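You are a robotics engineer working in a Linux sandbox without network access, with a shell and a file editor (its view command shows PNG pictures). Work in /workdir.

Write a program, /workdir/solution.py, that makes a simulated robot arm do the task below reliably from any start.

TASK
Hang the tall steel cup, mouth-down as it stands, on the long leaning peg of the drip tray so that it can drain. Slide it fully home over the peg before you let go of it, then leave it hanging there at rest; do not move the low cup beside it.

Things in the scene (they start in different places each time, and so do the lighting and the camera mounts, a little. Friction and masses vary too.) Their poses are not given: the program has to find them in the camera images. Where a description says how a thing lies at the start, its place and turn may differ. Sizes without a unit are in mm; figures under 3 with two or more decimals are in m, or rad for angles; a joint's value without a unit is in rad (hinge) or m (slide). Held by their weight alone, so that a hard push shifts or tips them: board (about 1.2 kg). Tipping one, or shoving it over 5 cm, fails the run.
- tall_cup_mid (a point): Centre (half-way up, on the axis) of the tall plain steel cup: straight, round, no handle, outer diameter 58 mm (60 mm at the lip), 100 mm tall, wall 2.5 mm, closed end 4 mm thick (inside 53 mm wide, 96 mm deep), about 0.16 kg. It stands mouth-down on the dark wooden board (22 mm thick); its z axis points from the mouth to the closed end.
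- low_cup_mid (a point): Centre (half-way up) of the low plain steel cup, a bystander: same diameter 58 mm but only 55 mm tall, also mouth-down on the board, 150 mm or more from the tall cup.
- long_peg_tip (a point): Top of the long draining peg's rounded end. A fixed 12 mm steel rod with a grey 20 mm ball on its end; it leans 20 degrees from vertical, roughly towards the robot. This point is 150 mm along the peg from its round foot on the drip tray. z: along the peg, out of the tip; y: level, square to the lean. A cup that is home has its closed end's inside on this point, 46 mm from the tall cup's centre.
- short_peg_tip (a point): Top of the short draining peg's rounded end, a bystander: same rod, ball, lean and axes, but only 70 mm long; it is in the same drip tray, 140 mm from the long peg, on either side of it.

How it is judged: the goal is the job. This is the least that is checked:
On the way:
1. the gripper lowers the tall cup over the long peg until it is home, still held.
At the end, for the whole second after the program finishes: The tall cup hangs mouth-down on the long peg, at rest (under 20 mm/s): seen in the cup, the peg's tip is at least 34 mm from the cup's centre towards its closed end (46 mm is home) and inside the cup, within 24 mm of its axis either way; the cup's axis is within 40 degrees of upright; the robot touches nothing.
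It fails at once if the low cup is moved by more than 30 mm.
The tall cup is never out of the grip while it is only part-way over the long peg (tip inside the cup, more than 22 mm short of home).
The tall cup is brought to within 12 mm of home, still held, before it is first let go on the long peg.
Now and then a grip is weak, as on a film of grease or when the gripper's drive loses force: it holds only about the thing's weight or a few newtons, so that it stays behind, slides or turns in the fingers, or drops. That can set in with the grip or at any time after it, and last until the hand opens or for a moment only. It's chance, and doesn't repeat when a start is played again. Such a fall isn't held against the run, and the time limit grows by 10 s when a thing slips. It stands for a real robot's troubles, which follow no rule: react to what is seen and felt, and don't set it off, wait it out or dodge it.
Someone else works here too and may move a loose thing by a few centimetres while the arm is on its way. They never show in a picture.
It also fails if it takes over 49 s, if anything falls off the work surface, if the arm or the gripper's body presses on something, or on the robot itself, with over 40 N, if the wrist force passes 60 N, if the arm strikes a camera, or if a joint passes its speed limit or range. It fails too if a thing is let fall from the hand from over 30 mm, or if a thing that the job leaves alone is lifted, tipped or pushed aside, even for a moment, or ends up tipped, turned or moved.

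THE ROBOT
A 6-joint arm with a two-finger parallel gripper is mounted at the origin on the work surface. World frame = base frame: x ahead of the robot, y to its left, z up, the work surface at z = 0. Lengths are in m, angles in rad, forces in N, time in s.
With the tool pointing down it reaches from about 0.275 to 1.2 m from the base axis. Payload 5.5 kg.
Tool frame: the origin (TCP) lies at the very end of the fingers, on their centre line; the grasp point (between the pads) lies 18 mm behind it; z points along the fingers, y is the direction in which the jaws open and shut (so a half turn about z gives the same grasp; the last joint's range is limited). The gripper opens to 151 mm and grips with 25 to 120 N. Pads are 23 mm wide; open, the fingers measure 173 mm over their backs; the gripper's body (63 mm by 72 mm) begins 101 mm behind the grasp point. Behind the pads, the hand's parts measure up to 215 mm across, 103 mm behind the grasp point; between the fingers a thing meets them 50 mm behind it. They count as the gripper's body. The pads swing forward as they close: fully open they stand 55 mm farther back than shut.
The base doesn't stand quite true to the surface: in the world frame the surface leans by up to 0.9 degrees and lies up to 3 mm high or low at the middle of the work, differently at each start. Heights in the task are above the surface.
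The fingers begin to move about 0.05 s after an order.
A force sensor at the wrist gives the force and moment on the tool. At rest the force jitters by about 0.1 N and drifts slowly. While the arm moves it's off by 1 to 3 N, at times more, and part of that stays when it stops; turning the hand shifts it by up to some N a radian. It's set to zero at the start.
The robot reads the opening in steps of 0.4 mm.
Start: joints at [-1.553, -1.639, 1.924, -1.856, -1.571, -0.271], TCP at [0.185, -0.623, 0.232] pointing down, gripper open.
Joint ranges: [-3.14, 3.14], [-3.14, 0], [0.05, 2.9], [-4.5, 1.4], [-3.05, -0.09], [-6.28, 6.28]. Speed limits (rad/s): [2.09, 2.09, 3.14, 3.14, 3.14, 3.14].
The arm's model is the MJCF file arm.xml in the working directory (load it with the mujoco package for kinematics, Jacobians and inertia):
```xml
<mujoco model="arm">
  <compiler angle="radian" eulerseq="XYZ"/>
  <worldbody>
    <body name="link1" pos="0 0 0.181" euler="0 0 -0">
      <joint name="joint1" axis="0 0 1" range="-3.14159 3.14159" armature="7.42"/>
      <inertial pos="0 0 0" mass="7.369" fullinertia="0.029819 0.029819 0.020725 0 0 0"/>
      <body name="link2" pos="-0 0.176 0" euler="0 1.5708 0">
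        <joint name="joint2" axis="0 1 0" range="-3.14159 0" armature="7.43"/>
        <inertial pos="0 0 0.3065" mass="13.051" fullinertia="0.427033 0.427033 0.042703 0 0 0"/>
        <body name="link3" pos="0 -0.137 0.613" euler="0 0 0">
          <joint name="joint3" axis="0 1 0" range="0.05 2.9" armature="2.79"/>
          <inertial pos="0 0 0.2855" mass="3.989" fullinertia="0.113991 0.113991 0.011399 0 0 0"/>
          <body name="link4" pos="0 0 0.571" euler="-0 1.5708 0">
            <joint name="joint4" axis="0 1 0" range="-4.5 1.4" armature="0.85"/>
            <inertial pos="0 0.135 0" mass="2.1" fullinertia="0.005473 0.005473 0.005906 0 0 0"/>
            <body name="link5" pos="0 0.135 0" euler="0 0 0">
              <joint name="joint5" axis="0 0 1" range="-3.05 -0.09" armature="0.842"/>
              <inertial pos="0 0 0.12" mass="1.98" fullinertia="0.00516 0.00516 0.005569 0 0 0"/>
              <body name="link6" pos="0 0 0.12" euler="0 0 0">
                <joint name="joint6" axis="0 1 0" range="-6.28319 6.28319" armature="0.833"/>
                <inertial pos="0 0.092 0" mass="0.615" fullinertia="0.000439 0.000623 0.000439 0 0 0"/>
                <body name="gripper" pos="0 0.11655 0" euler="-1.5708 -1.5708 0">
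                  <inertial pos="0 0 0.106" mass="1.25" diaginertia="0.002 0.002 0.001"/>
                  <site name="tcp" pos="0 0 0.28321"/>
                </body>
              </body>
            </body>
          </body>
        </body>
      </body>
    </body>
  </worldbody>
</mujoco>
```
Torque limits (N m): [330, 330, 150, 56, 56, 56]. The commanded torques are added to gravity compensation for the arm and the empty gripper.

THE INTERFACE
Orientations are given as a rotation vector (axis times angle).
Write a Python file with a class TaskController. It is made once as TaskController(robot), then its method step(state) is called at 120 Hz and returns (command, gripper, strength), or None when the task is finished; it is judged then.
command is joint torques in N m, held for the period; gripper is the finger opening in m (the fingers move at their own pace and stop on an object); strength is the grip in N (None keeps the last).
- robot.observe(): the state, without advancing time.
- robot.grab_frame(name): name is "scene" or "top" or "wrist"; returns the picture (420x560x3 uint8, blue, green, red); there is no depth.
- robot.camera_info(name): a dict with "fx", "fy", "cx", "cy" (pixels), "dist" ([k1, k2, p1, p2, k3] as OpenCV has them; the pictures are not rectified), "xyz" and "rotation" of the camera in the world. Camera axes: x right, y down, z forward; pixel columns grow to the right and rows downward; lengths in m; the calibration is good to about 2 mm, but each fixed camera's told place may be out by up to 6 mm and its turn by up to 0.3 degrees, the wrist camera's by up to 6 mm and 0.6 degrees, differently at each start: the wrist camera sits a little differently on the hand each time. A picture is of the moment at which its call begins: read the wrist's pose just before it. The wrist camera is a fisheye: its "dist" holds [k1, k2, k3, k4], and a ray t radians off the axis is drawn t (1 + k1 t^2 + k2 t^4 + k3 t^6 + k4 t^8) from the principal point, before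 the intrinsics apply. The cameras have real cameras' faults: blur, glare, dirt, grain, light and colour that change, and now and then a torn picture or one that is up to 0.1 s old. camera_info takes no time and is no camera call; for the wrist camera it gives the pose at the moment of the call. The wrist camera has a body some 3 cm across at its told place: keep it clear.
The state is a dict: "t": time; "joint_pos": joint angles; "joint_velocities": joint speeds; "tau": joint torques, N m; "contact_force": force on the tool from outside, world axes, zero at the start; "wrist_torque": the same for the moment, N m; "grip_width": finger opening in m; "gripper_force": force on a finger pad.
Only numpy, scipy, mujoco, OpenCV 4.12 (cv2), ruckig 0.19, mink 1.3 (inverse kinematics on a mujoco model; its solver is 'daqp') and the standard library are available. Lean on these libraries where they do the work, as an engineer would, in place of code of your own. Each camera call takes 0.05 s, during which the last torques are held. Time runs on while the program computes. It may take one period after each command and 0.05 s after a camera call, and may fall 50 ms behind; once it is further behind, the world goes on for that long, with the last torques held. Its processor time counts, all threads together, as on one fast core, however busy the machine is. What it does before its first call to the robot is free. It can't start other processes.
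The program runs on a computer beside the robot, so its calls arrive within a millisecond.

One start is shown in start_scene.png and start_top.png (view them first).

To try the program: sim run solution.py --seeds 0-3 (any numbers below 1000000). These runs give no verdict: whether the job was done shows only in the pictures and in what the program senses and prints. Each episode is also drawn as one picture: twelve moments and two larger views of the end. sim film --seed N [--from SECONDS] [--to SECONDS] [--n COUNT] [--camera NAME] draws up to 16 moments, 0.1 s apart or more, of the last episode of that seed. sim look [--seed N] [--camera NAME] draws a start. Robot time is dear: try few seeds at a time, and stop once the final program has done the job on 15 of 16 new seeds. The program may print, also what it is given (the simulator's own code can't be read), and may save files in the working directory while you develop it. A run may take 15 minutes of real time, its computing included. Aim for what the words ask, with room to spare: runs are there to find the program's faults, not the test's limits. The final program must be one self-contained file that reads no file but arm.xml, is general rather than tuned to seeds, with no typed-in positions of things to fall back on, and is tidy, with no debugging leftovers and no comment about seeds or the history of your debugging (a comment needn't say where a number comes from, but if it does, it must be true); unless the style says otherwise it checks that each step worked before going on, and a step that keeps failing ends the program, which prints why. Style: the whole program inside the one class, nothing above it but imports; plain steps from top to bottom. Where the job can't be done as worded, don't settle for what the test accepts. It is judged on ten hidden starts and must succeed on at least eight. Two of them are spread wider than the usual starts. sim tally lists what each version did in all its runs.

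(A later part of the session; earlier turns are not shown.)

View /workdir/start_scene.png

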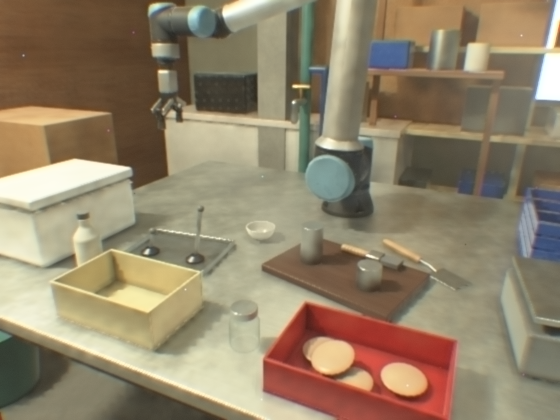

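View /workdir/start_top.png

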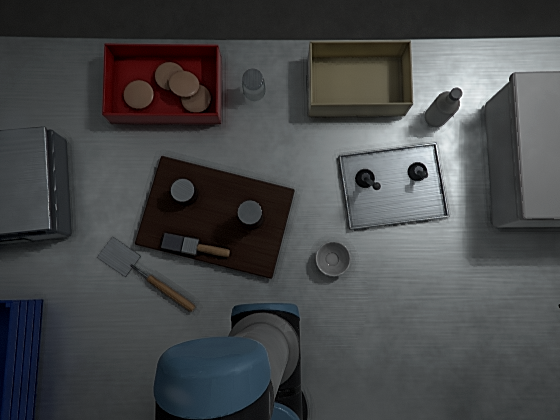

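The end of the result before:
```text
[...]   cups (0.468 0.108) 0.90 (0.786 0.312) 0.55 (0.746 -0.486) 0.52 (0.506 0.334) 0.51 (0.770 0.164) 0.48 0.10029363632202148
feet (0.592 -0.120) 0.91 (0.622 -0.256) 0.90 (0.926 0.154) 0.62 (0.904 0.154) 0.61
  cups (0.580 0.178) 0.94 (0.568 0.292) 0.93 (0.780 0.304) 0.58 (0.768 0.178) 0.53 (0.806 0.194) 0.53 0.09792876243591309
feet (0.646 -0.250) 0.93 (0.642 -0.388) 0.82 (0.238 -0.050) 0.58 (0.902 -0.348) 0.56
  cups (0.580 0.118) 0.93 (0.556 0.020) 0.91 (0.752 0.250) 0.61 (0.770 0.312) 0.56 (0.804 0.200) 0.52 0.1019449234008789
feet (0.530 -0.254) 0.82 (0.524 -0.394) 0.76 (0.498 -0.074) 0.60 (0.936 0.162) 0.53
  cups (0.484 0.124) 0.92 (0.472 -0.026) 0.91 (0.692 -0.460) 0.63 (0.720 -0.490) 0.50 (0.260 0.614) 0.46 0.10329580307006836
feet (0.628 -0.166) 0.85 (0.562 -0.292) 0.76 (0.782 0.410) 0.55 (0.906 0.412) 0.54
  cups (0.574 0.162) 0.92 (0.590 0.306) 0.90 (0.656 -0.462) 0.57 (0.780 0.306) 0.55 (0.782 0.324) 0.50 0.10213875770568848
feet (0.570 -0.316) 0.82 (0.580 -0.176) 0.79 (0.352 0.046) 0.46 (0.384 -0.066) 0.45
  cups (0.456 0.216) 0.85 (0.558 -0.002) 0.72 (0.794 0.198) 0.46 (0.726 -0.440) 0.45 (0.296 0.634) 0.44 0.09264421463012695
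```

```bash
cd /workdir; cat > dev/probe1.py <<'E'
import numpy as np, cv2, pickle, time, mujoco, mink, ruckig
from scipy.spatial.transform import Rotation as Ro
S=0.002
def proj(c,P):
    q=(P-c['xyz'])@Ro.from_rotvec(c['rotation']).as_matrix()
    x=q[...,:2]/q[...,2:];r2=(x*x).sum(-1,keepdims=True)
    x=x*(1+c['dist'][0]*r2)
    return x*[c['fx'],c['fy']]+[c['cx'],c['cy']]
def ortho(c,img,z,x0,x1,y0,y1,s):
    X,Y=np.meshgrid(np.arange(x1,x0,-s),np.arange(y1,y0,-s),indexing='ij')
    uv=proj(c,np.stack([X,Y,0*X+z],-1)).astype(np.float32)
    return cv2.remap(img,uv,None,cv2.INTER_CUBIC)
def ringmap(o,r):
    g=cv2.GaussianBlur(np.log(o.astype(np.float32).mean(2)+10),(0,0),1.0)
    gx,gy=cv2.Sobel(g,-1,1,0)/8,cv2.Sobel(g,-1,0,1)/8
    n=np.hypot(gx,gy)+0.02
    k=int(r+4);y,x=np.mgrid[-k:k+1,-k:k+1];d=np.hypot(x,y)+1e-9
    w=np.exp(-.5*((d-r)/0.8)**2);w/=w.sum()
    return cv2.filter2D(gx/n,-1,w*x/d)+cv2.filter2D(gy/n,-1,w*y/d)
def peaks(m,n):
    i,j=np.nonzero((m==cv2.dilate(m,np.ones((15,15))))&(m>0.1));o=np.argsort(-m[i,j])[:n]
    return np.array([(1-i[k]*S,.7-j[k]*S) for k in o])
class TaskController:
    DT=1/120
    def __init__(s, robot):
        s.r=robot
        s.m=mujoco.MjModel.from_xml_path('arm.xml'); s.m.opt.gravity[:]=0; s.d=mujoco.MjData(s.m)
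        s.cfg=mink.Configuration(s.m); s.task=mink.FrameTask('tcp','site',1.0,1.0)
        s.plan=s.run(); s.I=np.zeros(6); s.grip=0.151; s.N=40; s.log=[]; s.views={}; s.M=np.zeros((6,6))
    def step(s,st):
        s.st=st
        return next(s.plan,None)
    def servo(s,q,v=np.zeros(6),a=np.zeros(6),quiet=False):
        d=s.d; d.qpos[:]=s.st['joint_pos']; d.qvel[:]=v; mujoco.mj_forward(s.m,d); mujoco.mj_fullM(s.m,s.M,d.qM) if hasattr(d,'qM') else mujoco.mj_fullM(s.m,d,s.M)
        s.p=d.site_xpos[0].copy(); s.R=d.site_xmat[0].reshape(3,3).copy()
        e=q-d.qpos; ed=v-s.st['joint_velocities']
        s.I+=s.M@(e*4000*s.DT)
        s.I=np.clip(s.I,-np.array([25,25,20,6,6,6]),[25,25,20,6,6,6])
        tau=s.M@(a+900*e+(0 if quiet else 55*ed))+d.qfrc_bias+s.I
        s.log.append(np.r_[s.st['t'],e,s.p-s.P,s.st['contact_force'],s.st['wrist_torque'],s.st['grip_width'],s.st['gripper_force'],v,s.I,s.p])
        return tau,s.grip,s.N
    def ik(s,p,R):
        s.task.set_target(mink.SE3.from_rotation_and_translation(mink.SO3.from_matrix(R),p))
        for _ in range(2): s.cfg.integrate_inplace(mink.solve_ik(s.cfg,[s.task],1.0,'daqp',1e-9,limits=[]),1.0)
        return s.cfg.q
    def move(s,p,R,vm=0.4,am=1.2):
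        p0,R0=s.P,s.Q; p=np.array(p); rv=Ro.from_matrix(R@R0.T).as_rotvec()
        L=max(np.linalg.norm(p-p0),0.22*np.linalg.norm(rv),1e-4)
        i=ruckig.InputParameter(1); i.current_position=[0];i.target_position=[L];i.max_velocity=[vm];i.max_acceleration=[am];i.max_jerk=[8*am]
        tr=ruckig.Trajectory(1); ruckig.Ruckig(1).calculate(i,tr)
        t0=s.st['t']; J=np.zeros((6,6)); vp=np.zeros(6)
        while s.st['t']-t0<tr.duration+s.DT:
            x,v,a=[z[0]/L for z in tr.at_time(min(s.st['t']-t0,tr.duration))]
            s.P=p0+x*(p-p0); s.Q=Ro.from_rotvec(x*rv).as_matrix()@R0
            s.q=s.ik(s.P,s.Q); mujoco.mj_jacSite(s.m,s.cfg.data,J[:3],J[3:],0)
            u=np.linalg.solve(J,np.r_[p-p0,rv])
            yield s.servo(s.q,u*v,u*a)
    def wait(s,T):
        t0=s.st['t']
        while s.st['t']-t0<T: yield s.servo(s.q)
    def look(s,key,name='wrist'):
        yield from s.wait(0.15)
        yield s.servo(s.q,quiet=True)
        c=s.r.camera_info(name); im=s.r.grab_frame(name)
        s.views[key]=(c,im,s.p,s.R); s.st=s.r.observe()
        return c,im
    def down(s,yaw):
        return Ro.from_euler('z',yaw).as_matrix()@np.diag([1.,-1,-1])
    def run(s):
        s.q=s.st['joint_pos'].copy(); s.cfg.update(s.q); s.P=s.cfg.data.site_xpos[0].copy(); s.Q=s.cfg.data.site_xmat[0].reshape(3,3).copy()
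        c,im=yield from s.look('top','top')
        feet=peaks(ringmap(ortho(c,im,0.01,0.2,1.0,-0.7,0.7,S),.025/S),2)
        yield from s.look('scene','scene')
        cups=peaks(-ringmap(ortho(c,im,0.1,0.2,1.0,-0.7,0.7,S),.029/S),2)
        s.views['feet']=feet; s.views['cups']=cups
        mid=feet.mean(0); a=feet[0]-feet[1]; a*=np.sign(a[1]); yaw=np.arctan2(-a[0],a[1])
        for k,dy in enumerate((-1.4,0,1.4)):
            yield from s.move(np.r_[mid,0.2],s.down(yaw+dy)); yield from s.look('tray%d'%k)
        yield from s.move(np.r_[cups.mean(0),0.22],s.down(0)); yield from s.look('board')
        for k in (0,1):
            yield from s.move(np.r_[cups[k],0.16],s.down(0)); yield from s.look('cup%d'%k)
        s.views['log']=np.array(s.log)
        pickle.dump(s.views,open('data/p1_%d.pkl'%(time.time()*1000),'wb'))
        L=np.array(s.log); print(abs(L[:,7:10]).max(0), L[-1,7:10],abs(L[:,10:13]).max(0))
E
time sim run dev/probe1.py --seeds 0-2
cat > dev/v3.py <<'E'
import pickle,glob,cv2,numpy as np,sys
D=[pickle.load(open(f,'rb')) for f in sorted(glob.glob('data/p1_*'))][-3:]
ks=['tray0','tray1','tray2','board','cup0','cup1']
cv2.imwrite('pics/a.png',np.vstack([np.hstack([d[k][1][40:340] for d in D]) for k in ks]))
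E
python dev/v3.py
```

View /workdir/pics/a.png

```text
seed 0: stopped at 0.00 s: the program stopped with an error, or used up its computing time (0.0 s)
  peaks (forces smoothed over 0.04 s; joint_speed as a share of its limit): {'wrist_N': 0.0, 'joint_speed': 0.0}
  printed:
    Traceback (most recent call last):
      File "/workdir/dev/probe1.py", line 32, in step
        return next(s.plan,None)
      File "/workdir/dev/probe1.py", line 71, in run
        c,im=yield from s.look('top','top')
             ^^^^^^^^^^^^^^^^^^^^^^^^^^^^^^
      File "/workdir/dev/probe1.py", line 62, in look
        yield from s.wait(0.15)
      File "/workdir/dev/probe1.py", line 60, in wait
        while s.st['t']-t0<T: yield s.servo(s.q)
                                    ~~~~~~~^^^^^
      File "/workdir/dev/probe1.py", line 34, in servo
        d=s.d; d.qpos[:]=s.st['joint_pos']; d.qvel[:]=v; mujoco.mj_forward(s.m,d); mujoco.mj_fullM(s.m,s.M,d.qM) if hasattr(d,'qM') else mujoco.mj_fullM(s.m,d,s.M)
                                                                                   ~~~~~~~~~~~~~~~^^^^^^^^^^^^^^
    TypeError: mj_fullM(): incompatible function arguments. The following argument types are supported:
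        1. (m: mujoco._structs.MjModel, d: mujoco._structs.MjData, dst: typing.Annotated[numpy.typing.NDArray[numpy.float64], "[m, n]", "flags.writeable", "flags.c_contiguous"]) -> None
    
    Invoked with: <mujoco._structs.MjModel object at 0x7f67c7545530>, array([[0., 0., 0., 0., 0., 0.],
           [0., 0., 0., 0., 0., 0.],
           [0., 0., 0., 0., 0., 0.],
           [0., 0., 0., 0., 0., 0.],
           [0., 0., 0., 0., 0., 0.],
           [0., 0., 0., 0., 0., 0.]]), array([ 1.04605439e+01,  1.35650107e+01, -1.19217521e+00,  5.91619812e+00,
            1.93762313e+00,  2.38049292e-01,  9.85556019e-01,  4.42152501e-01,
            2.17880605e-01,  5.83805879e-02,  9.17123988e-01,  2.03355765e-07,
            1.13190537e-06,  1.06010127e-06,  2.09542723e-01,  8.34623000e-01,
           -2.99797170e-08,  1.01958380e-07,  1.77290009e-07, -1.09480023e-07,
           -1.62299778e-03])
seed 1: stopped at 0.00 s: the program stopped with an error, or used up its computing time (0.0 s)
  peaks (forces smoothed over 0.04 s; joint_speed as a share of its limit): {'wrist_N': 0.0, 'joint_speed': 0.0}
  printed:
    Traceback (most recent call last):
      File "/workdir/dev/probe1.py", line 32, in step
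        return next(s.plan,None)
      File "/workdir/dev/probe1.py", line 71, in run
        c,im=yield from s.look('top','top')
             ^^^^^^^^^^^^^^^^^^^^^^^^^^^^^^
      File "/workdir/dev/probe1.py", line 62, in look
        yield from s.wait(0.15)
      File "/workdir/dev/probe1.py", line 60, in wait
        while s.st['t']-t0<T: yield s.servo(s.q)
                                    ~~~~~~~^^^^^
      File "/workdir/dev/probe1.py", line 34, in servo
        d=s.d; d.qpos[:]=s.st['joint_pos']; d.qvel[:]=v; mujoco.mj_forward(s.m,d); mujoco.mj_fullM(s.m,s.M,d.qM) if hasattr(d,'qM') else mujoco.mj_fullM(s.m,d,s.M)
                                                                                   ~~~~~~~~~~~~~~~^^^^^^^^^^^^^^
    TypeError: mj_fullM(): incompatible function arguments. The following argument types are supported:
        1. (m: mujoco._structs.MjModel, d: mujoco._structs.MjData, dst: typing.Annotated[numpy.typing.NDArray[numpy.float64], "[m, n]", "flags.writeable", "flags.c_contiguous"]) -> None
    
    Invoked with: <mujoco._structs.MjModel object at 0x7f3d65d40730>, array([[0., 0., 0., 0., 0., 0.],
           [0., 0., 0., 0., 0., 0.],
           [0., 0., 0., 0., 0., 0.],
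           [0., 0., 0., 0., 0., 0.],
           [0., 0., 0., 0., 0., 0.],
           [0., 0., 0., 0., 0., 0.]]), array([ 1.04605888e+01,  1.35650521e+01, -1.19217450e+00,  5.91619916e+00,
            1.93764436e+00,  2.38050541e-01,  9.85556019e-01,  4.42153026e-01,
            2.17884177e-01,  5.83802988e-02,  9.17123988e-01,  2.73875809e-07,
            1.52442761e-06,  1.42773904e-06,  2.09544632e-01,  8.34623000e-01,
           -2.99789518e-08,  9.91094796e-08,  1.74442364e-07, -1.12328449e-07,
           -1.62299779e-03])
seed 2: stopped at 0.00 s: the program stopped with an error, or used up its computing time (0.0 s)
  peaks (forces smoothed over 0.04 s; joint_speed as a share of its limit): {'wrist_N': 0.0, 'joint_speed': 0.0}
  printed:
    Traceback (most recent call last):
      File "/workdir/dev/probe1.py", line 32, in step
        return next(s.plan,None)
      File "/workdir/dev/probe1.py", line 71, in run
        c,im=yield from s.look('top','top')
             ^^^^^^^^^^^^^^^^^^^^^^^^^^^^^^
      File "/workdir/dev/probe1.py", line 62, in look
        yield from s.wait(0.15)
      File "/workdir/dev/probe1.py", line 60, in wait
        while s.st['t']-t0<T: yield s.servo(s.q)
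                                    ~~~~~~~^^^^^
      File "/workdir/dev/probe1.py", line 34, in servo
        d=s.d; d.qpos[:]=s.st['joint_pos']; d.qvel[:]=v; mujoco.mj_forward(s.m,d); mujoco.mj_fullM(s.m,s.M,d.qM) if hasattr(d,'qM') else mujoco.mj_fullM(s.m,d,s.M)
                                                                                   ~~~~~~~~~~~~~~~^^^^^^^^^^^^^^
    TypeError: mj_fullM(): incompatible function arguments. The following argument types are supported:
        1. (m: mujoco._structs.MjModel, d: mujoco._structs.MjData, dst: typing.Annotated[numpy.typing.NDArray[numpy.float64], "[m, n]", "flags.writeable", "flags.c_contiguous"]) -> None
    
    Invoked with: <mujoco._structs.MjModel object at 0x7f5c87392cb0>, array([[0., 0., 0., 0., 0., 0.],
           [0., 0., 0., 0., 0., 0.],
           [0., 0., 0., 0., 0., 0.],
           [0., 0., 0., 0., 0., 0.],
           [0., 0., 0., 0., 0., 0.],
           [0., 0., 0., 0., 0., 0.]]), array([ 1.04605498e+01,  1.35650180e+01, -1.19217530e+00,  5.91619806e+00,
            1.93762676e+00,  2.38049010e-01,  9.85556019e-01,  4.42152474e-01,
            2.17880861e-01,  5.83804943e-02,  9.17123988e-01,  2.61981785e-07,
            1.45822573e-06,  1.36572243e-06,  2.09542958e-01,  8.34623000e-01,
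           -2.99787196e-08,  9.95900823e-08,  1.74921736e-07, -1.11849045e-07,
           -1.62299778e-03])
3 run

real	0m0.791s
user	0m0.029s
sys	0m0.004s
Traceback (most recent call last):
  File "/workdir/dev/v3.py", line 4, in <module>
    cv2.imwrite('pics/a.png',np.vstack([np.hstack([d[k][1][40:340] for d in D]) for k in ks]))
                                        ~~~~~~~~~^^^^^^^^^^^^^^^^^^^^^^^^^^^^^^
ValueError: need at least one array to concatenate
```

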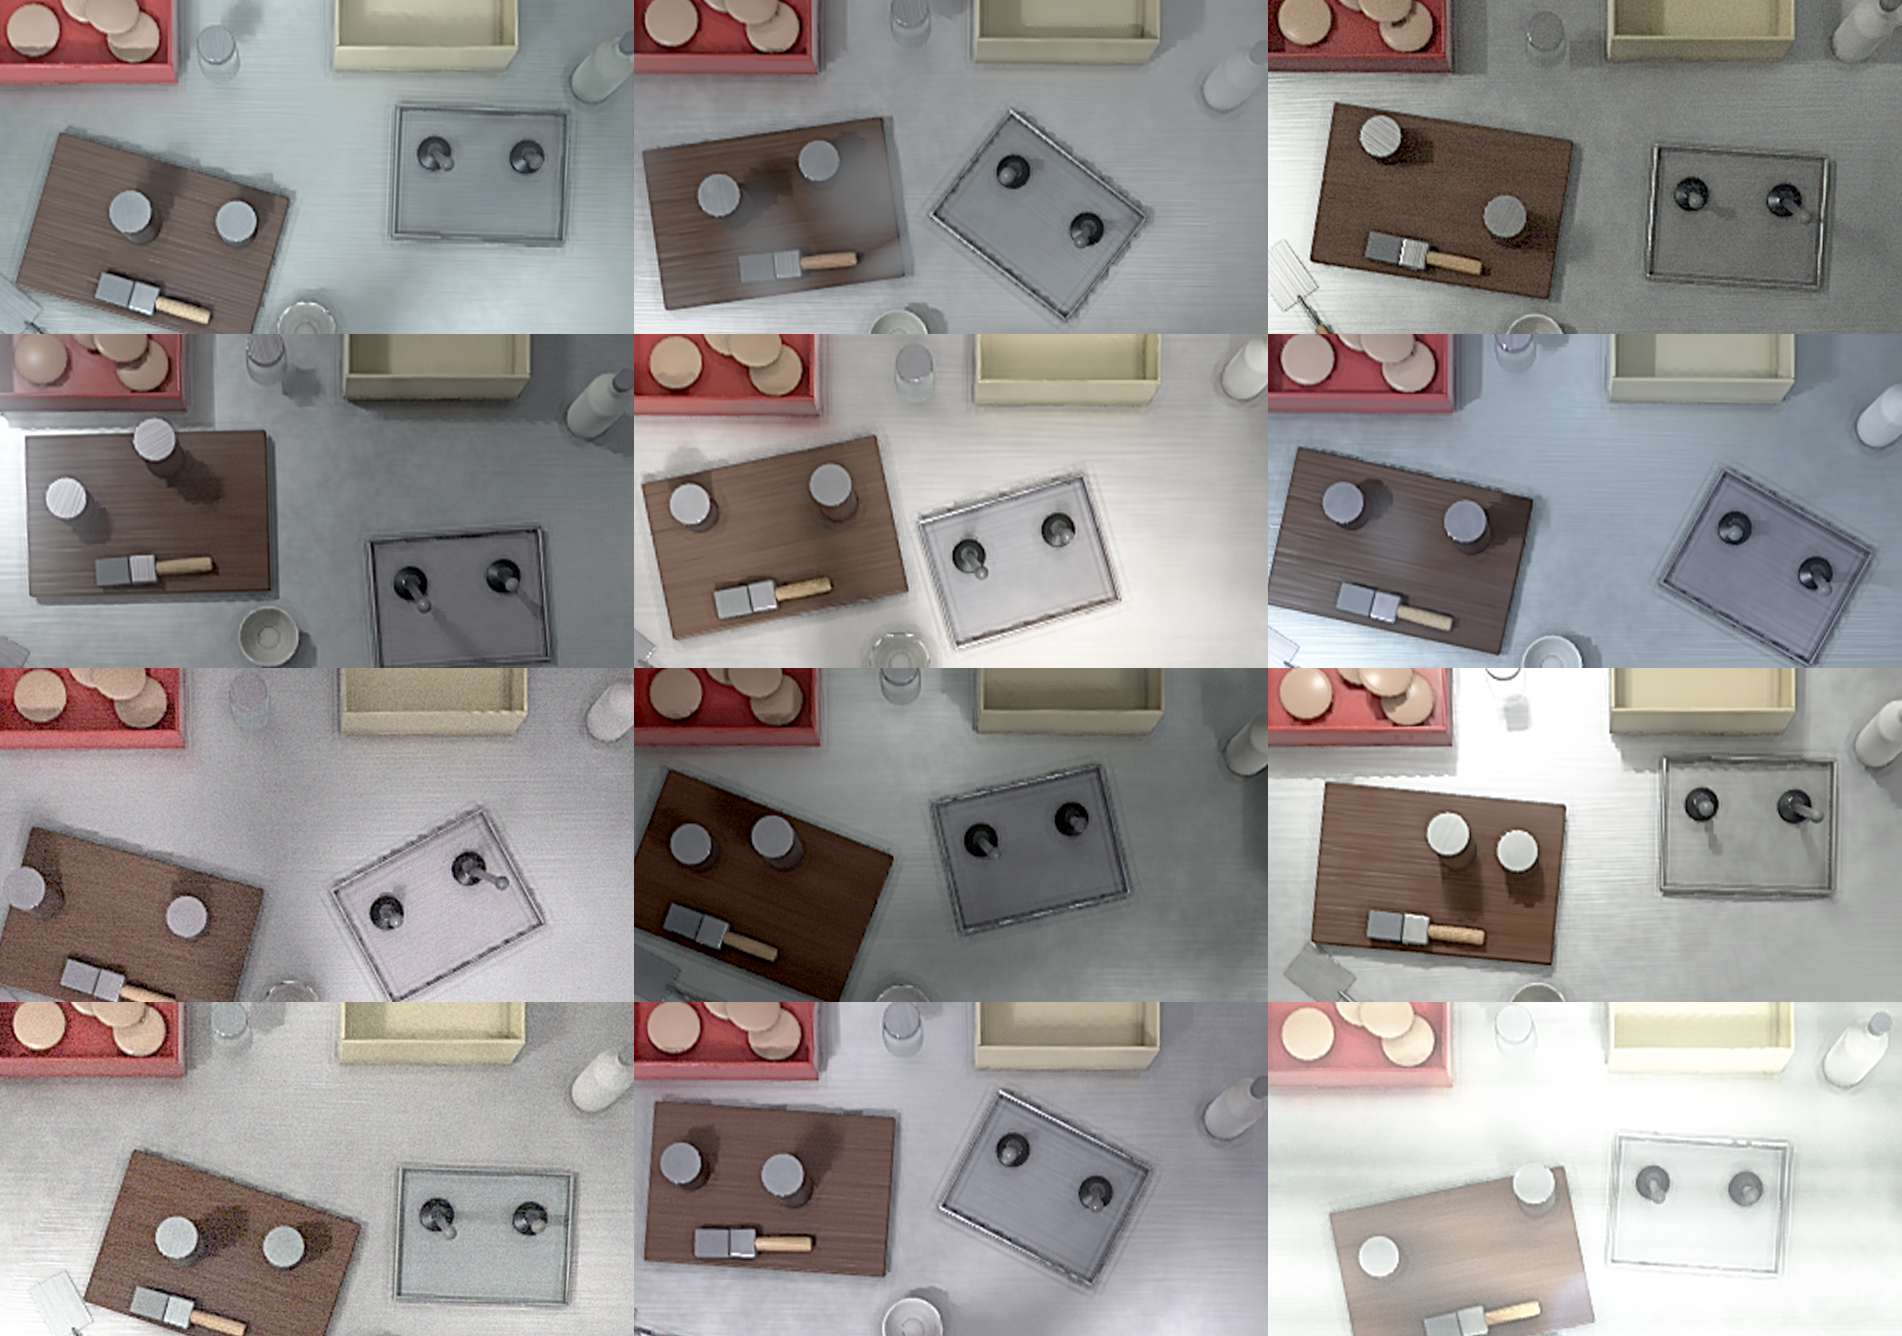

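```bash
cd /workdir; sed -i "s/mujoco.mj_fullM(s.m,s.M,d.qM) if hasattr(d,'qM') else //" dev/probe1.py; sim run dev/probe1.py --seeds 0 
```

```text
seed 0: ran (10.35 s, 0.12 s of it while the program computed)
  peaks (forces smoothed over 0.04 s; joint_speed as a share of its limit): {'wrist_N': 2.34, 'joint_speed': 0.58}
  printed:
    [0.00056438 0.00026494 0.00018974] [ 6.38277295e-05 -5.47707094e-05  5.37279923e-06] [3.11037063 4.80880838 2.00697426]
seed 0 drawn, picture: /workdir/pics/film_16_0.png
1 run
```

```bash
cd /workdir; sim run dev/probe1.py --seeds 1-2; python dev/v3.py 
```

View /workdir/pics/a.png

```text
seed 1: ran (10.42 s, 0.12 s of it while the program computed)
  peaks (forces smoothed over 0.04 s; joint_speed as a share of its limit): {'wrist_N': 2.31, 'joint_speed': 0.6}
  printed:
    [0.00053334 0.00098408 0.00124982] [ 2.33613866e-05 -5.84647984e-05 -1.52460100e-05] [3.34013881 4.13126616 2.92901962]
seed 2: ran (10.49 s, 0.12 s of it while the program computed)
  peaks (forces smoothed over 0.04 s; joint_speed as a share of its limit): {'wrist_N': 2.31, 'joint_speed': 0.62}
  printed:
    [0.00033877 0.00029407 0.00017016] [ 4.06915439e-07 -8.12487113e-05  2.21969587e-05] [3.25614511 3.21477715 2.12355506]
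seed 1 drawn, picture: /workdir/pics/film_18_1.png
seed 2 drawn, picture: /workdir/pics/film_18_2.png
2 run
```

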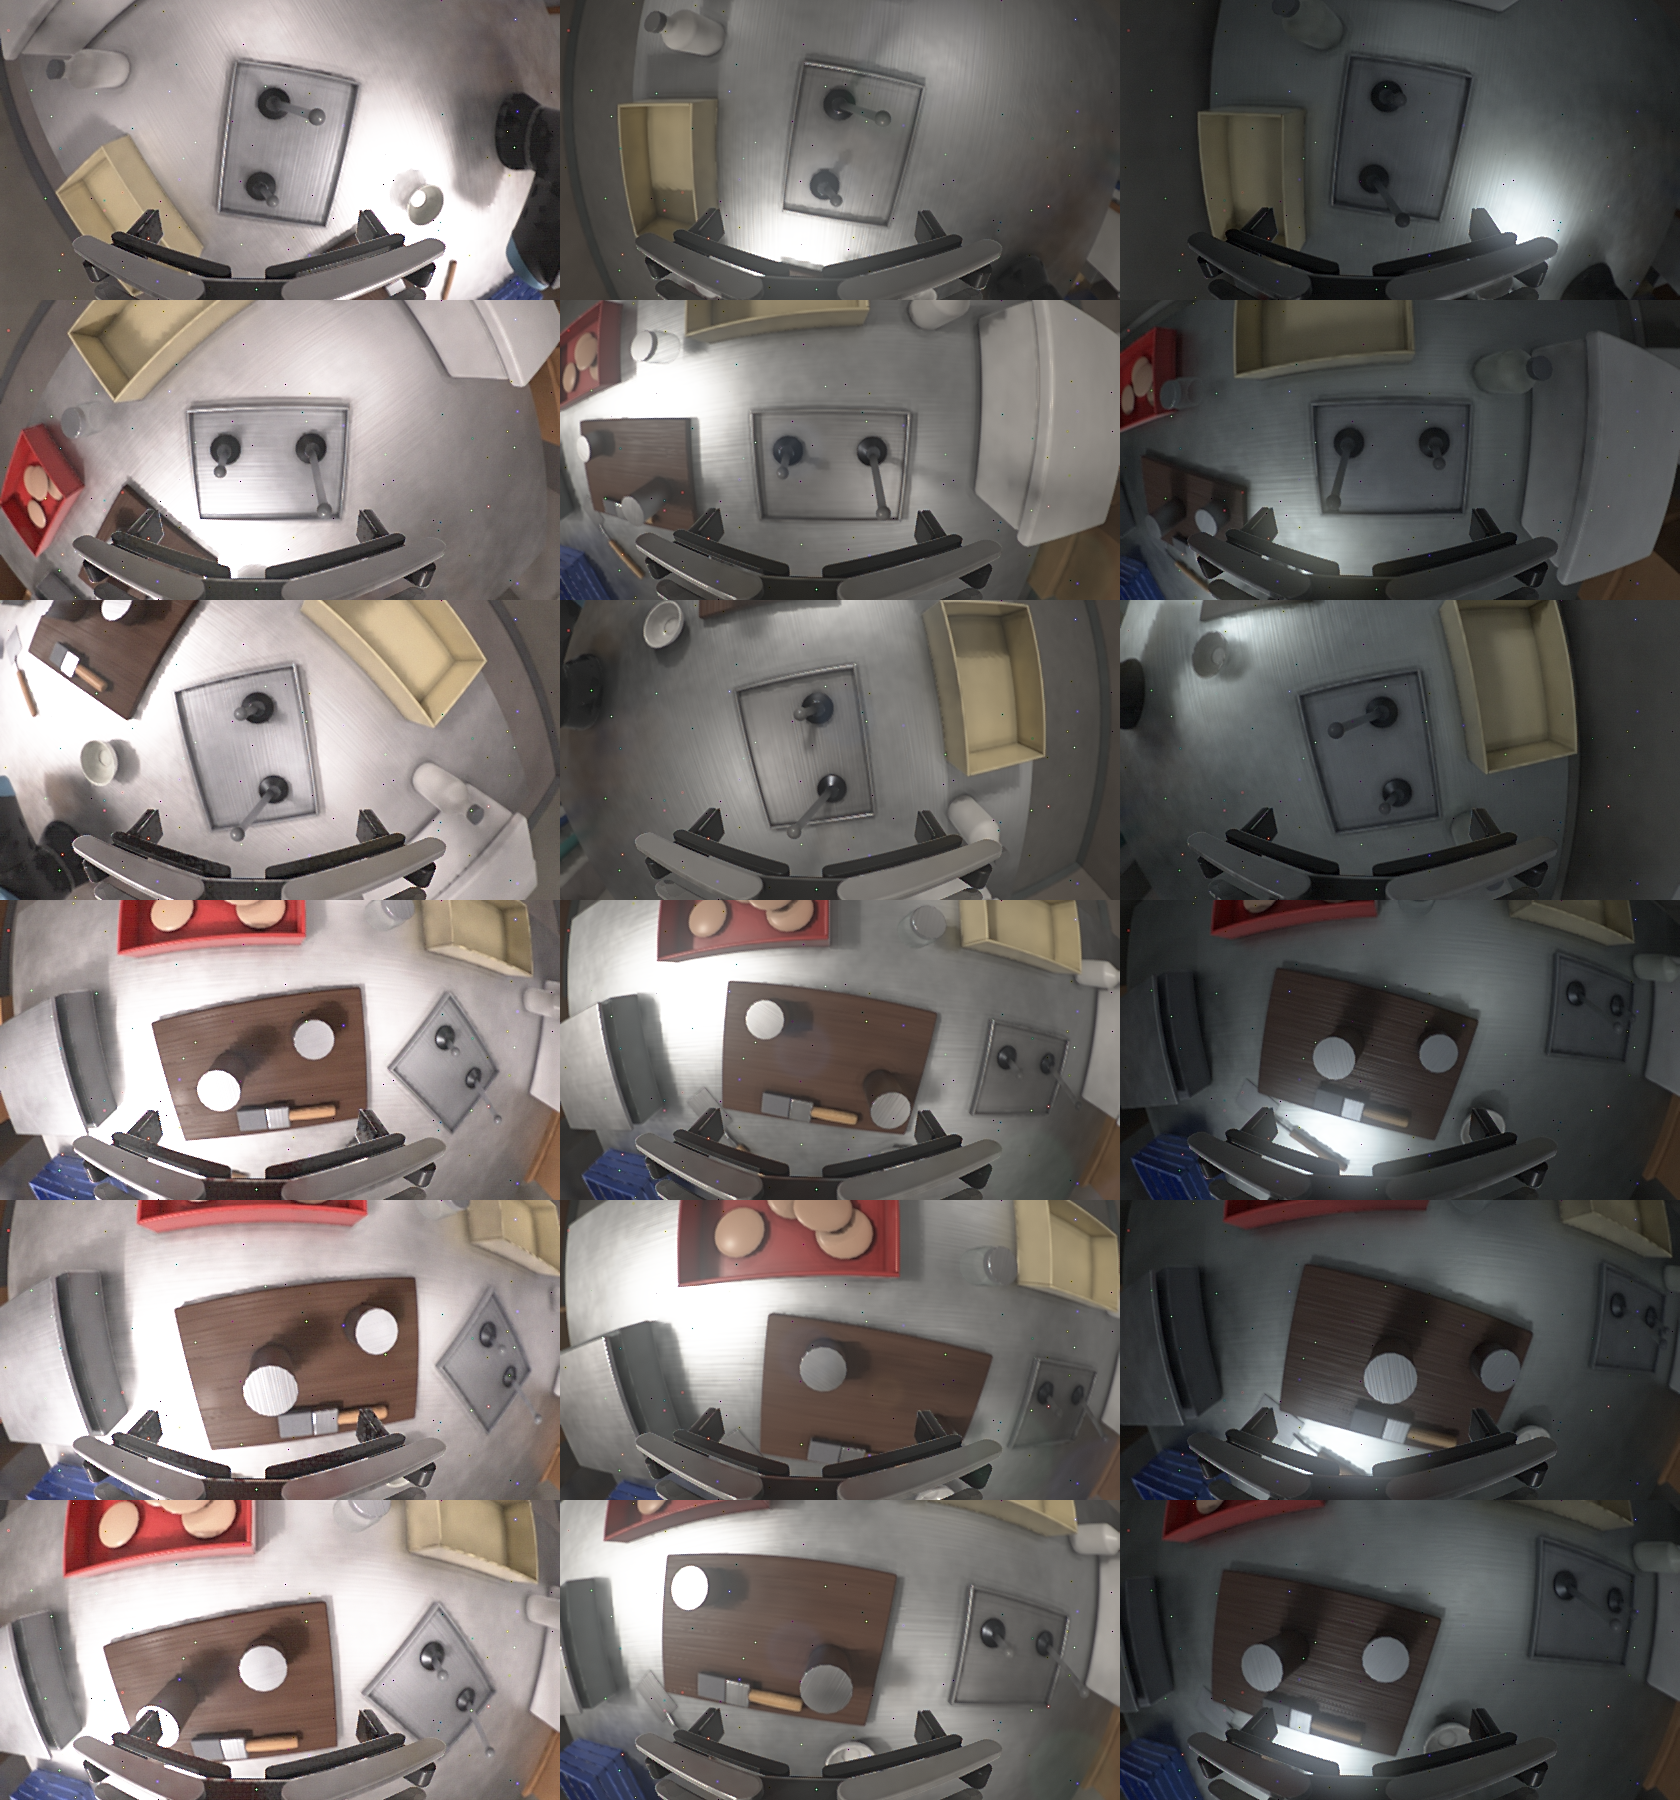

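```bash
cd /workdir; cat > dev/v4.py <<'E'
import pickle,glob,cv2,numpy as np,time
from scipy.spatial.transform import Rotation as Ro
from scipy.optimize import least_squares
np.set_printoptions(precision=4,suppress=True,linewidth=160)
D=[pickle.load(open(f,'rb')) for f in sorted(glob.glob('data/p1_*'))]
def proj(c,P,m=np.zeros(6)):
    R=Ro.from_rotvec(c['rotation']).as_matrix()
    q=((P-c['xyz'])@R-m[:3])@Ro.from_rotvec(m[3:]).as_matrix()
    r=np.hypot(q[...,0],q[...,1])+1e-12;t=np.arctan2(r,q[...,2]);k=c['dist']
    s=t*(1+k[0]*t**2+k[1]*t**4+k[2]*t**6+k[3]*t**8)/r
    return q[...,:2]*s[...,None]*[c['fx'],c['fy']]+[c['cx'],c['cy']]
def grad(im):
    g=cv2.GaussianBlur(np.log(cv2.medianBlur(im,3).astype(np.float32)@np.float32([.5,.4,.1])+10),(0,0),.7)
    G=np.dstack([cv2.Sobel(g,-1,1,0),cv2.Sobel(g,-1,0,1)])/8;n=np.hypot(G[...,0],G[...,1])
    return G/(n+0.02)[...,None]
def circ(c,ax,r,n=40):
    u=np.cross(ax,[.3,.9,.1]);u/=np.linalg.norm(u);v=np.cross(ax,u);a=np.arange(n)*2*np.pi/n
    o=np.outer(np.cos(a),u)+np.outer(np.sin(a),v)
    return c+r*o,o,np.cross(ax,o)
def match(c,G,P,O,T,sign,reach,m=np.zeros(6)):
    uv=proj(c,P,m);t=proj(c,P+1e-4*T,m)-uv;n=t[:,::-1]*[1,-1];n/=np.linalg.norm(n,axis=1)[:,None]
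    n*=np.sign((n*(proj(c,P+1e-4*O,m)-uv)).sum(1))[:,None]
    best=np.zeros(2)
    for st,k in((1,reach),(.2,5)):
        sh=best+st*np.mgrid[-k:k+1,-k:k+1].reshape(2,-1).T
        g=cv2.remap(G,(uv[None]+sh[:,None]).astype(np.float32),None,cv2.INTER_LINEAR)
        e=(g*n).sum(2);sc=(e*sign if sign else abs(e)).mean(1);best=sh[sc.argmax()]
    return best,sc.max(),uv+best
def peg(c,foot,ax,L):
    b=foot+ax*(L-.01);v=b-c['xyz'];v/=np.linalg.norm(v)
    P,O,T=circ(b,v,.01,24);s=np.cross(v,ax);s/=np.linalg.norm(s)
    l=foot+np.outer(np.linspace(L-.08,L-.03,10),ax)
    if L<.1: return P,O,T
    return np.vstack([P,l+.006*s,l-.006*s]),np.vstack([O,[s]*10,[-s]*10]),np.vstack([T,[ax]*20])
Z=np.array([0,0,1.]);out=[]
for d in D:
    f=d['feet'];f=f[np.argsort(f[:,1])];a=f[1]-f[0];yaw=np.arctan2(-a[0],a[1]);ax=np.array([-np.cos(yaw)*.342,-np.sin(yaw)*.342,.94])
    obs=[];row=[]
    for k in range(3):
        c,im,_,_=d['tray%d'%k];G=grad(im);big=cv2.resize((255*(im/255.)**.6).astype(np.uint8),None,fx=3,fy=3,interpolation=cv2.INTER_CUBIC)
        for j in (0,1):
            F=np.r_[f[j],.01];sh,sc,uv=match(c,G,*circ(F,Z,.025),1,15);obs.append((c,j,proj(c,F)+sh))
            rs=[match(c,G,*circ(F,Z,r),1,15)[1] for r in (.023,.024,.025,.026,.027)]
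            c2=dict(c,cx=c['cx']+sh[0],cy=c['cy']+sh[1])
            r=[match(c2,G,*peg(c,F,ax,L),0,6) for L in(.15,.07)]
            print(k,j,sh,np.array(rs),'long',r[0][0],round(r[0][1],2),'short',r[1][0],round(r[1][1],2))
            for i,L in enumerate((.15,.07)):obs.append((c,2+2*i+j,proj(c2,F+ax*(L-.01))+r[i][0],r[i][1]))
            for u in np.vstack([uv,r[0][2],r[1][2]]):cv2.circle(big,tuple(int(x) for x in u*3+1),1,(0,0,255),-1)
        row.append(big[250:900,500:1130])
    out.append(np.hstack(row))
    lj=int(sum(o[3] for o in obs if o[1]==3)>sum(o[3] for o in obs if o[1]==2))
    ids=[0,1,2+lj,5-lj];ob=[o for o in obs if o[1] in ids]
    x0=np.r_[np.zeros(6),f[0],.01,f[1],.01,np.r_[f[lj],.01]+.14*ax,np.r_[f[1-lj],.01]+.06*ax]
    r=least_squares(lambda x:np.r_[np.concatenate([proj(o[0],x[6:].reshape(4,3)[ids.index(o[1])],x[:6])-o[2] for o in ob])/.3,x[:3]/.003,x[3:6]/.005],x0)
    X=r.x[6:].reshape(4,3);print(r.x[:6],r.fun.std(),'\n',X,np.linalg.norm(X[0]-X[1]),X[2]-X[lj],.14*ax,X[3]-X[1-lj],.06*ax)
cv2.imwrite('pics/a.png',np.vstack(out))
E
python dev/v4.py
```

View /workdir/pics/a.png

```text
0 0 [0.6 0.8] [0.7657 0.8468 0.8768 0.8804 0.8609] long [ 0.4 -1.2] 0.8 short [-3.8  0.6] 0.57
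0 1 [1.8 2. ] [0.6027 0.729  0.8217 0.8602 0.863 ] long [-5.2  0.8] 0.41 short [-0.4 -1.4] 0.62
1 0 [1.8 3.2] [0.7409 0.8356 0.8717 0.878  0.8635] long [1.6 0. ] 0.7 short [ 0. -7.] 0.44
1 1 [1.4 3.4] [0.7233 0.8199 0.8483 0.8524 0.8357] long [ 0.6 -4.6] 0.32 short [1.4 0.2] 0.87
2 0 [-0.8  4.4] [0.6852 0.8209 0.8769 0.8883 0.8764] long [2.8 0.2] 0.69 short [ 6.4 -5.4] 0.5
2 1 [-0.6  5. ] [0.7966 0.8722 0.8947 0.8909 0.8679] long [ 7. -4.] 0.23 short [0.4 0.6] 0.68
[-0.0019 -0.0003 -0.0001 -0.0013  0.0022  0.0013] 0.9807432256371316 
 [[ 0.5054 -0.2771  0.0304]
 [ 0.5872 -0.1717  0.0322]
 [ 0.4692 -0.2505  0.1526]
 [ 0.5717 -0.1602  0.0825]] 0.13340554550658296 [-0.0363  0.0266  0.1222] [-0.0377  0.0295  0.1316] [-0.0155  0.0114  0.0503] [-0.0162  0.0126  0.0564]
0 0 [6.  1.4] [0.6525 0.7643 0.8108 0.8172 0.7956] long [ 1. -1.] 0.68 short [-6.2  0.4] 0.6
0 1 [4.8 0.8] [0.5267 0.6642 0.7394 0.7733 0.7787] long [4.  0.4] 0.42 short [ 0.6 -0.6] 0.69
1 0 [2.6 6. ] [0.7313 0.8252 0.8603 0.8598 0.8297] long [ 0.8 -0.8] 0.8 short [-0.8 -7. ] 0.45
1 1 [3.6 5. ] [0.6471 0.7627 0.8088 0.8119 0.7899] long [-5.8  1.6] 0.42 short [1.2 0. ] 0.68
2 0 [-1.8  3.2] [0.5488 0.6927 0.7885 0.8342 0.8338] long [0.4 0.2] 0.66 short [7. 6.] 0.52
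2 1 [-0.8  4.6] [0.6179 0.7443 0.8022 0.807  0.7754] long [ 7.  -2.4] 0.24 short [-0.2  1. ] 0.67
[-0.0012 -0.0002 -0.0001  0.0013 -0.0048 -0.0014] 0.3252372859189966 
 [[ 0.5437 -0.3717  0.0203]
 [ 0.553  -0.2387  0.0224]
 [ 0.4978 -0.3704  0.1455]
 [ 0.533  -0.2381  0.0754]] 0.13333697129553834 [-0.0459  0.0012  0.1252] [-0.0478  0.0028  0.1316] [-0.02    0.0005  0.053 ] [-0.0205  0.0012  0.0564]
0 0 [-6.6 -5.8] [0.6877 0.768  0.7973 0.8263 0.8345] long [-6.4 -4.6] 0.21 short [-2.6 -1.6] 0.69
0 1 [-5.6 -6.6] [0.6434 0.7823 0.8437 0.8653 0.8618] long [-2.8 -3.4] 0.77 short [-7.   5.8] 0.56
1 0 [ 4.2 -3. ] [0.6583 0.7657 0.8045 0.8102 0.7973] long [6.4 0.4] 0.32 short [ 0.8 -1.2] 0.76
1 1 [ 5.8 -2.8] [0.7049 0.8015 0.8483 0.8602 0.8494] long [ 2.4 -3.4] 0.74 short [ 2.8 -7. ] 0.44
2 0 [2.8 6.4] [0.501  0.6783 0.7641 0.8026 0.8167] long [ 6.2 -5.6] 0.38 short [1.6 0.4] 0.68
2 1 [ 3.6 10.2] [0.7326 0.828  0.8596 0.8594 0.8295] long [4.4 1.8] 0.75 short [ 7.  -3.4] 0.56
[ 0.0022  0.0004  0.0001 -0.0013  0.0033  0.0006] 0.706392216771324 
 [[ 0.6211 -0.398   0.0257]
 [ 0.6265 -0.2653  0.0285]
 [ 0.5821 -0.2622  0.1478]
 [ 0.6031 -0.3974  0.08  ]] 0.13292880158254283 [-0.0444  0.003   0.1192] [-0.0478  0.002   0.1316] [-0.018   0.0006  0.0543] [-0.0205  0.0009  0.0564]
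```

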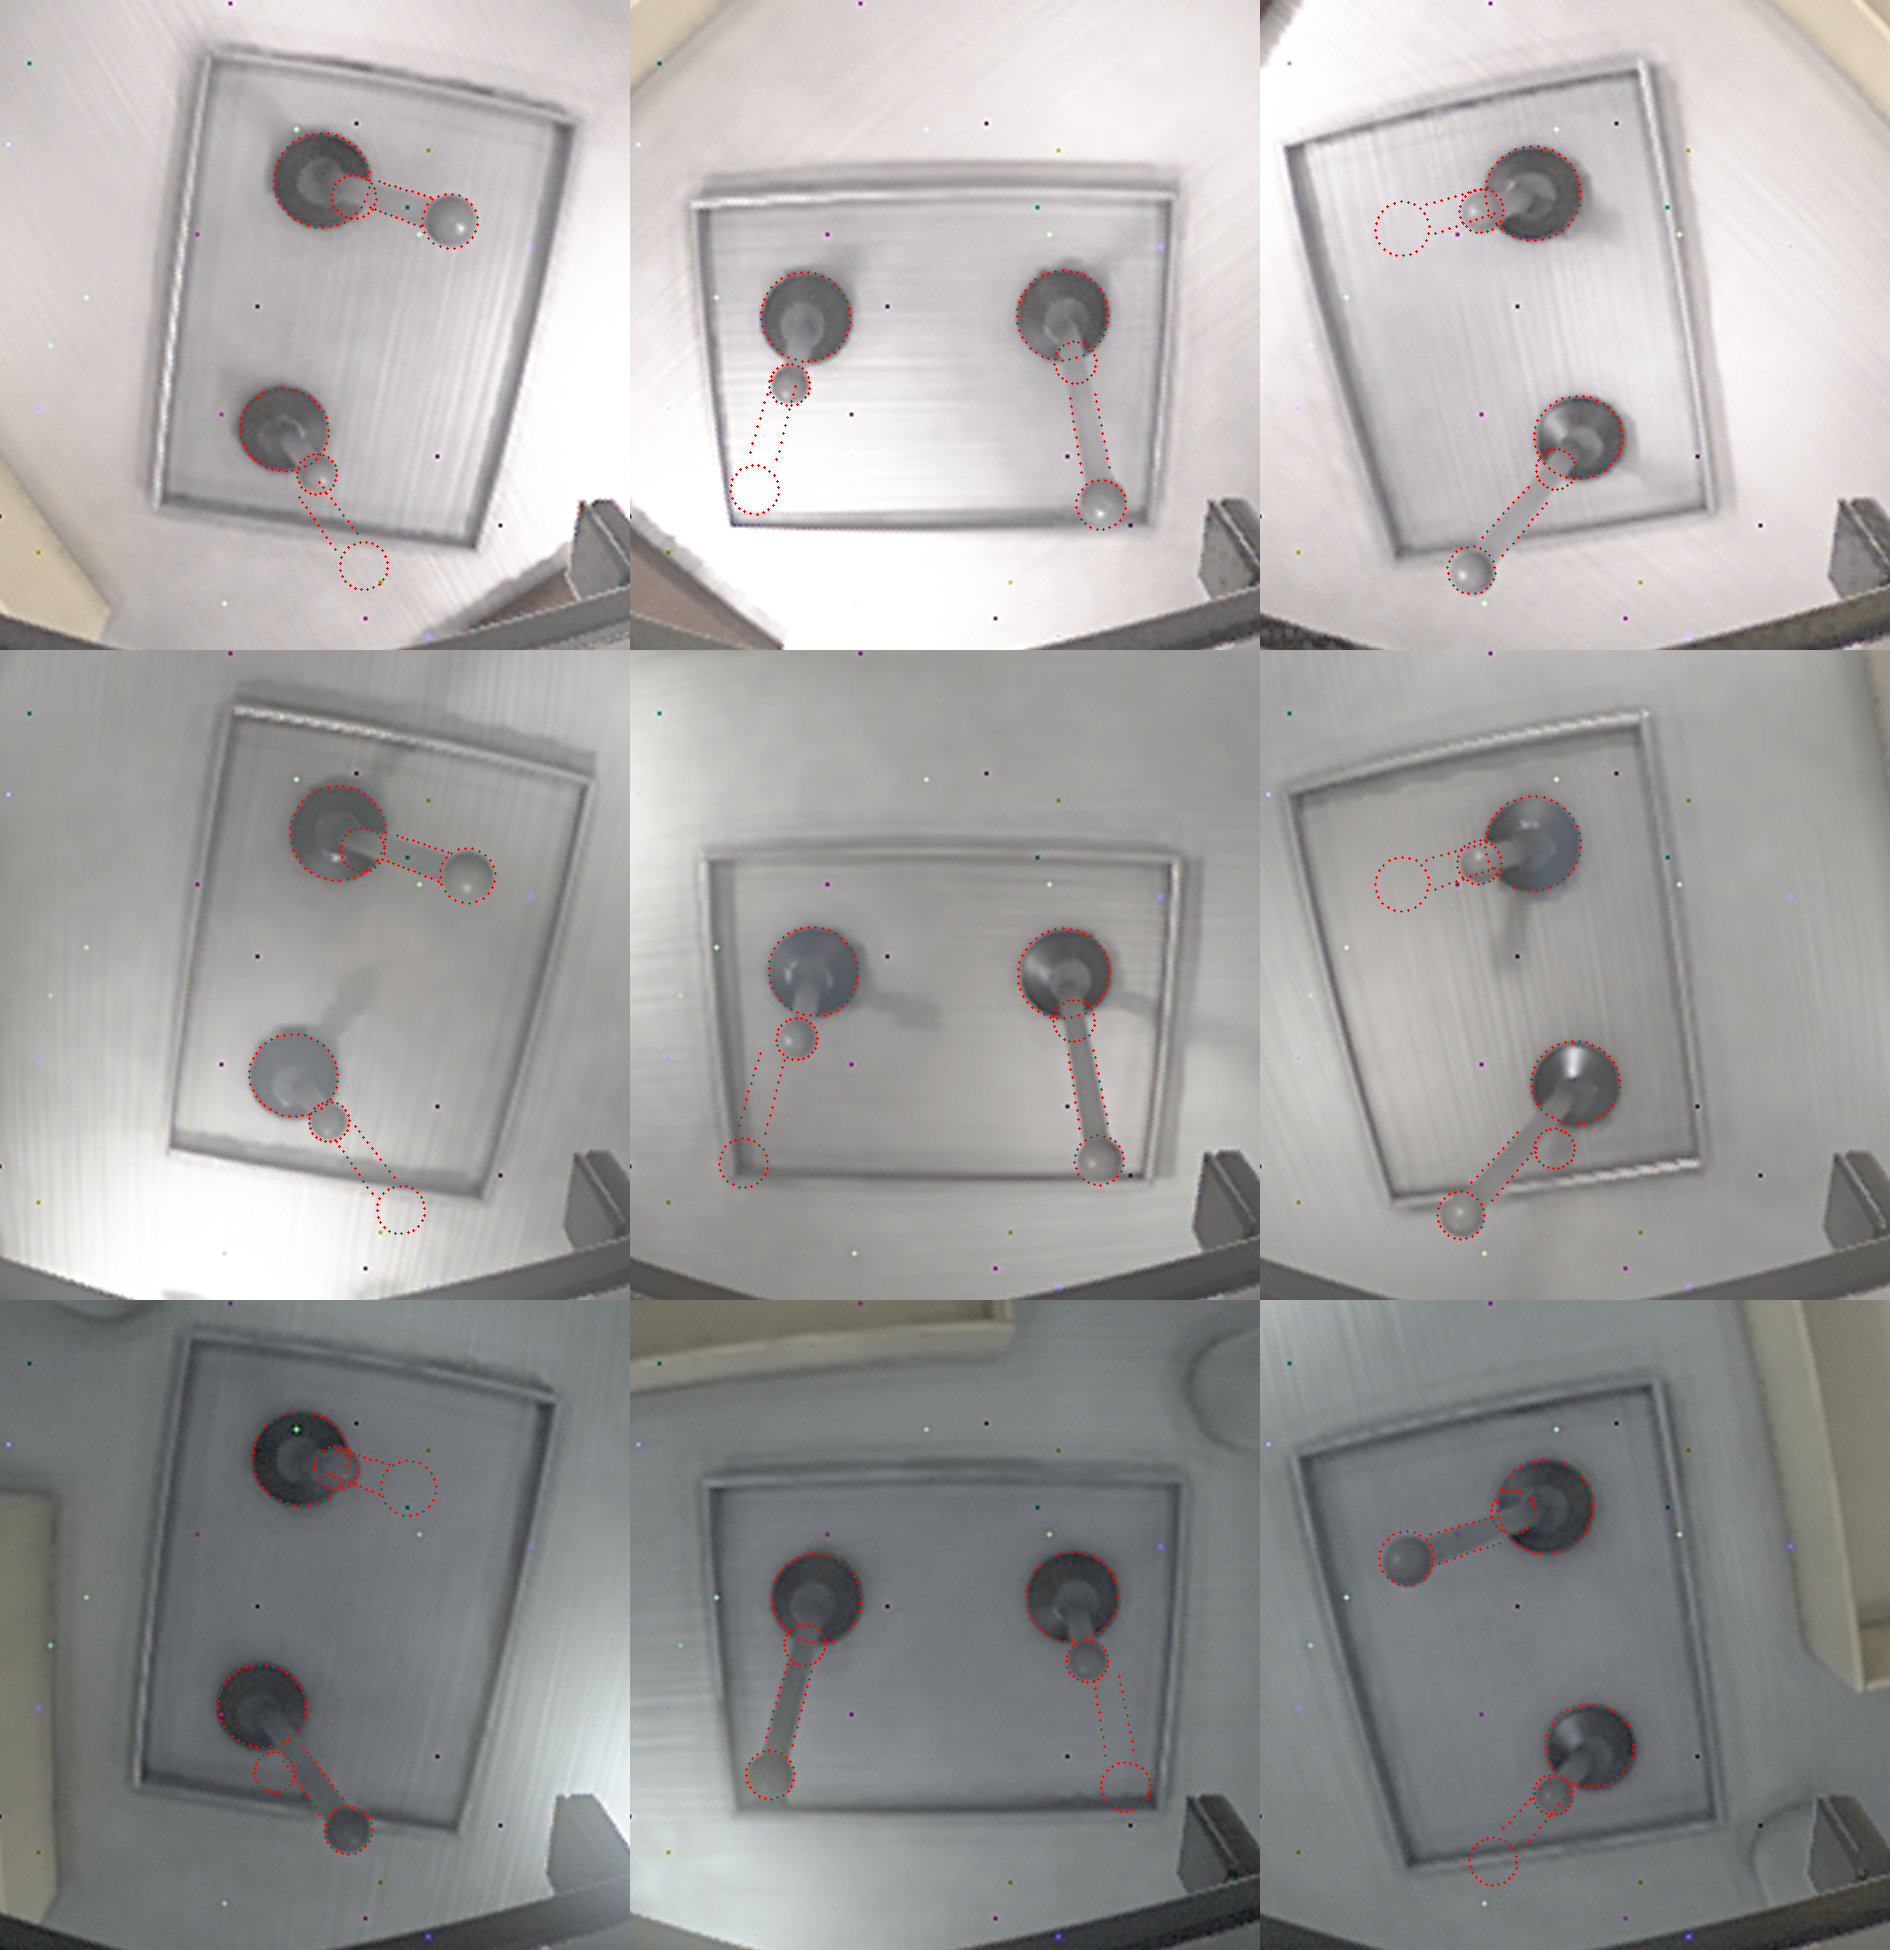

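```bash
cd /workdir; python - <<'E'
s=open('dev/v4.py').read()
s=s.replace("cv2.imwrite('pics/a.png',np.vstack(out))","")
s=s.replace("            print(k,j","            0 and print(k,j")
s+='''
    def model(x):
        yaw=x[3];a=np.array([-np.sin(yaw),np.cos(yaw),0]);ax=np.array([-np.cos(yaw)*.342,-np.sin(yaw)*.342,.94])
        F=[x[:3]-.07*a,x[:3]+.07*a];return np.array(F+[F[lj]+.14*ax+[0,0,x[4]],F[1-lj]+.06*ax+[0,0,x[4]]])
    x0=np.r_[np.zeros(6),f.mean(0),.01,yaw,0]
    r=least_squares(lambda x:np.r_[np.concatenate([proj(o[0],model(x[6:])[ids.index(o[1])],x[:6])-o[2] for o in ob])/.3,x[:3]/.003,x[3:6]/.005],x0)
    print('rigid',r.x,r.fun.std(),r.x[6:]-x0[6:]);print(r.fun[:24].reshape(-1,2).T*.3)
'''
exec(s)
E
```

```text
[-0.0019 -0.0003 -0.0001 -0.0013  0.0022  0.0013] 0.9807432256371316 
 [[ 0.5054 -0.2771  0.0304]
 [ 0.5872 -0.1717  0.0322]
 [ 0.4692 -0.2505  0.1526]
 [ 0.5717 -0.1602  0.0825]] 0.13340554550658296 [-0.0363  0.0266  0.1222] [-0.0377  0.0295  0.1316] [-0.0155  0.0114  0.0503] [-0.0162  0.0126  0.0564]
rigid [-0.0023 -0.0024 -0.0009  0.0048  0.0052  0.0027  0.5463 -0.2249  0.011  -0.6551 -0.0028] 1.1937065373591718 [-0.0027 -0.0019  0.001   0.0084 -0.0028]
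[[-0.0287  0.293  -0.6039  0.2455  0.2024 -0.2249  0.3128 -0.1329  0.9267 -0.6912 -0.1227 -0.1036]
 [ 0.0531  0.4574 -0.5511 -0.0161 -0.1102 -0.6874  0.4882  0.0549  0.2939  0.2551 -0.1057 -0.1955]]
[-0.0012 -0.0002 -0.0001  0.0013 -0.0048 -0.0014] 0.3252372859189966 
 [[ 0.5437 -0.3717  0.0203]
 [ 0.553  -0.2387  0.0224]
 [ 0.4978 -0.3704  0.1455]
 [ 0.533  -0.2381  0.0754]] 0.13333697129553834 [-0.0459  0.0012  0.1252] [-0.0478  0.0028  0.1316] [-0.02    0.0005  0.053 ] [-0.0205  0.0012  0.0564]
rigid [-0.0023 -0.0017 -0.0006  0.0082 -0.0002  0.0006  0.5479 -0.3058  0.0002 -0.0654  0.0017] 0.9141240675690958 [-0.0061 -0.0028 -0.0098 -0.0075  0.0017]
[[-0.1259  0.0563  0.1772 -0.0544  0.3029 -0.091   0.4144 -0.4243 -0.0027  0.1032 -0.3651  0.0042]
 [-0.2432  0.4704 -0.4039  0.1438 -0.3069 -0.1442  0.0014  0.0977  0.6173 -0.1674  0.2746 -0.451 ]]
[ 0.0022  0.0004  0.0001 -0.0013  0.0033  0.0006] 0.706392216771324 
 [[ 0.6211 -0.398   0.0257]
 [ 0.6265 -0.2653  0.0285]
 [ 0.5821 -0.2622  0.1478]
 [ 0.6031 -0.3974  0.08  ]] 0.13292880158254283 [-0.0444  0.003   0.1192] [-0.0478  0.002   0.1316] [-0.018   0.0006  0.0543] [-0.0205  0.0009  0.0564]
rigid [ 0.0034 -0.0002 -0.0001  0.0097  0.0029  0.0002  0.625  -0.3321  0.0046 -0.0405 -0.0016] 1.3292341615255905 [ 0.008  -0.0131 -0.0054  0.0017 -0.0016]
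[[-0.3936  1.0764 -0.6188  0.2581 -0.1824 -0.51    0.0386 -0.1859  0.6231 -0.1056  0.5298 -0.4644]
 [ 0.1933  0.3234 -0.1927 -0.528  -0.1716 -0.2495 -0.3897  0.407   0.5121 -0.1206 -0.2594  0.352 ]]
```

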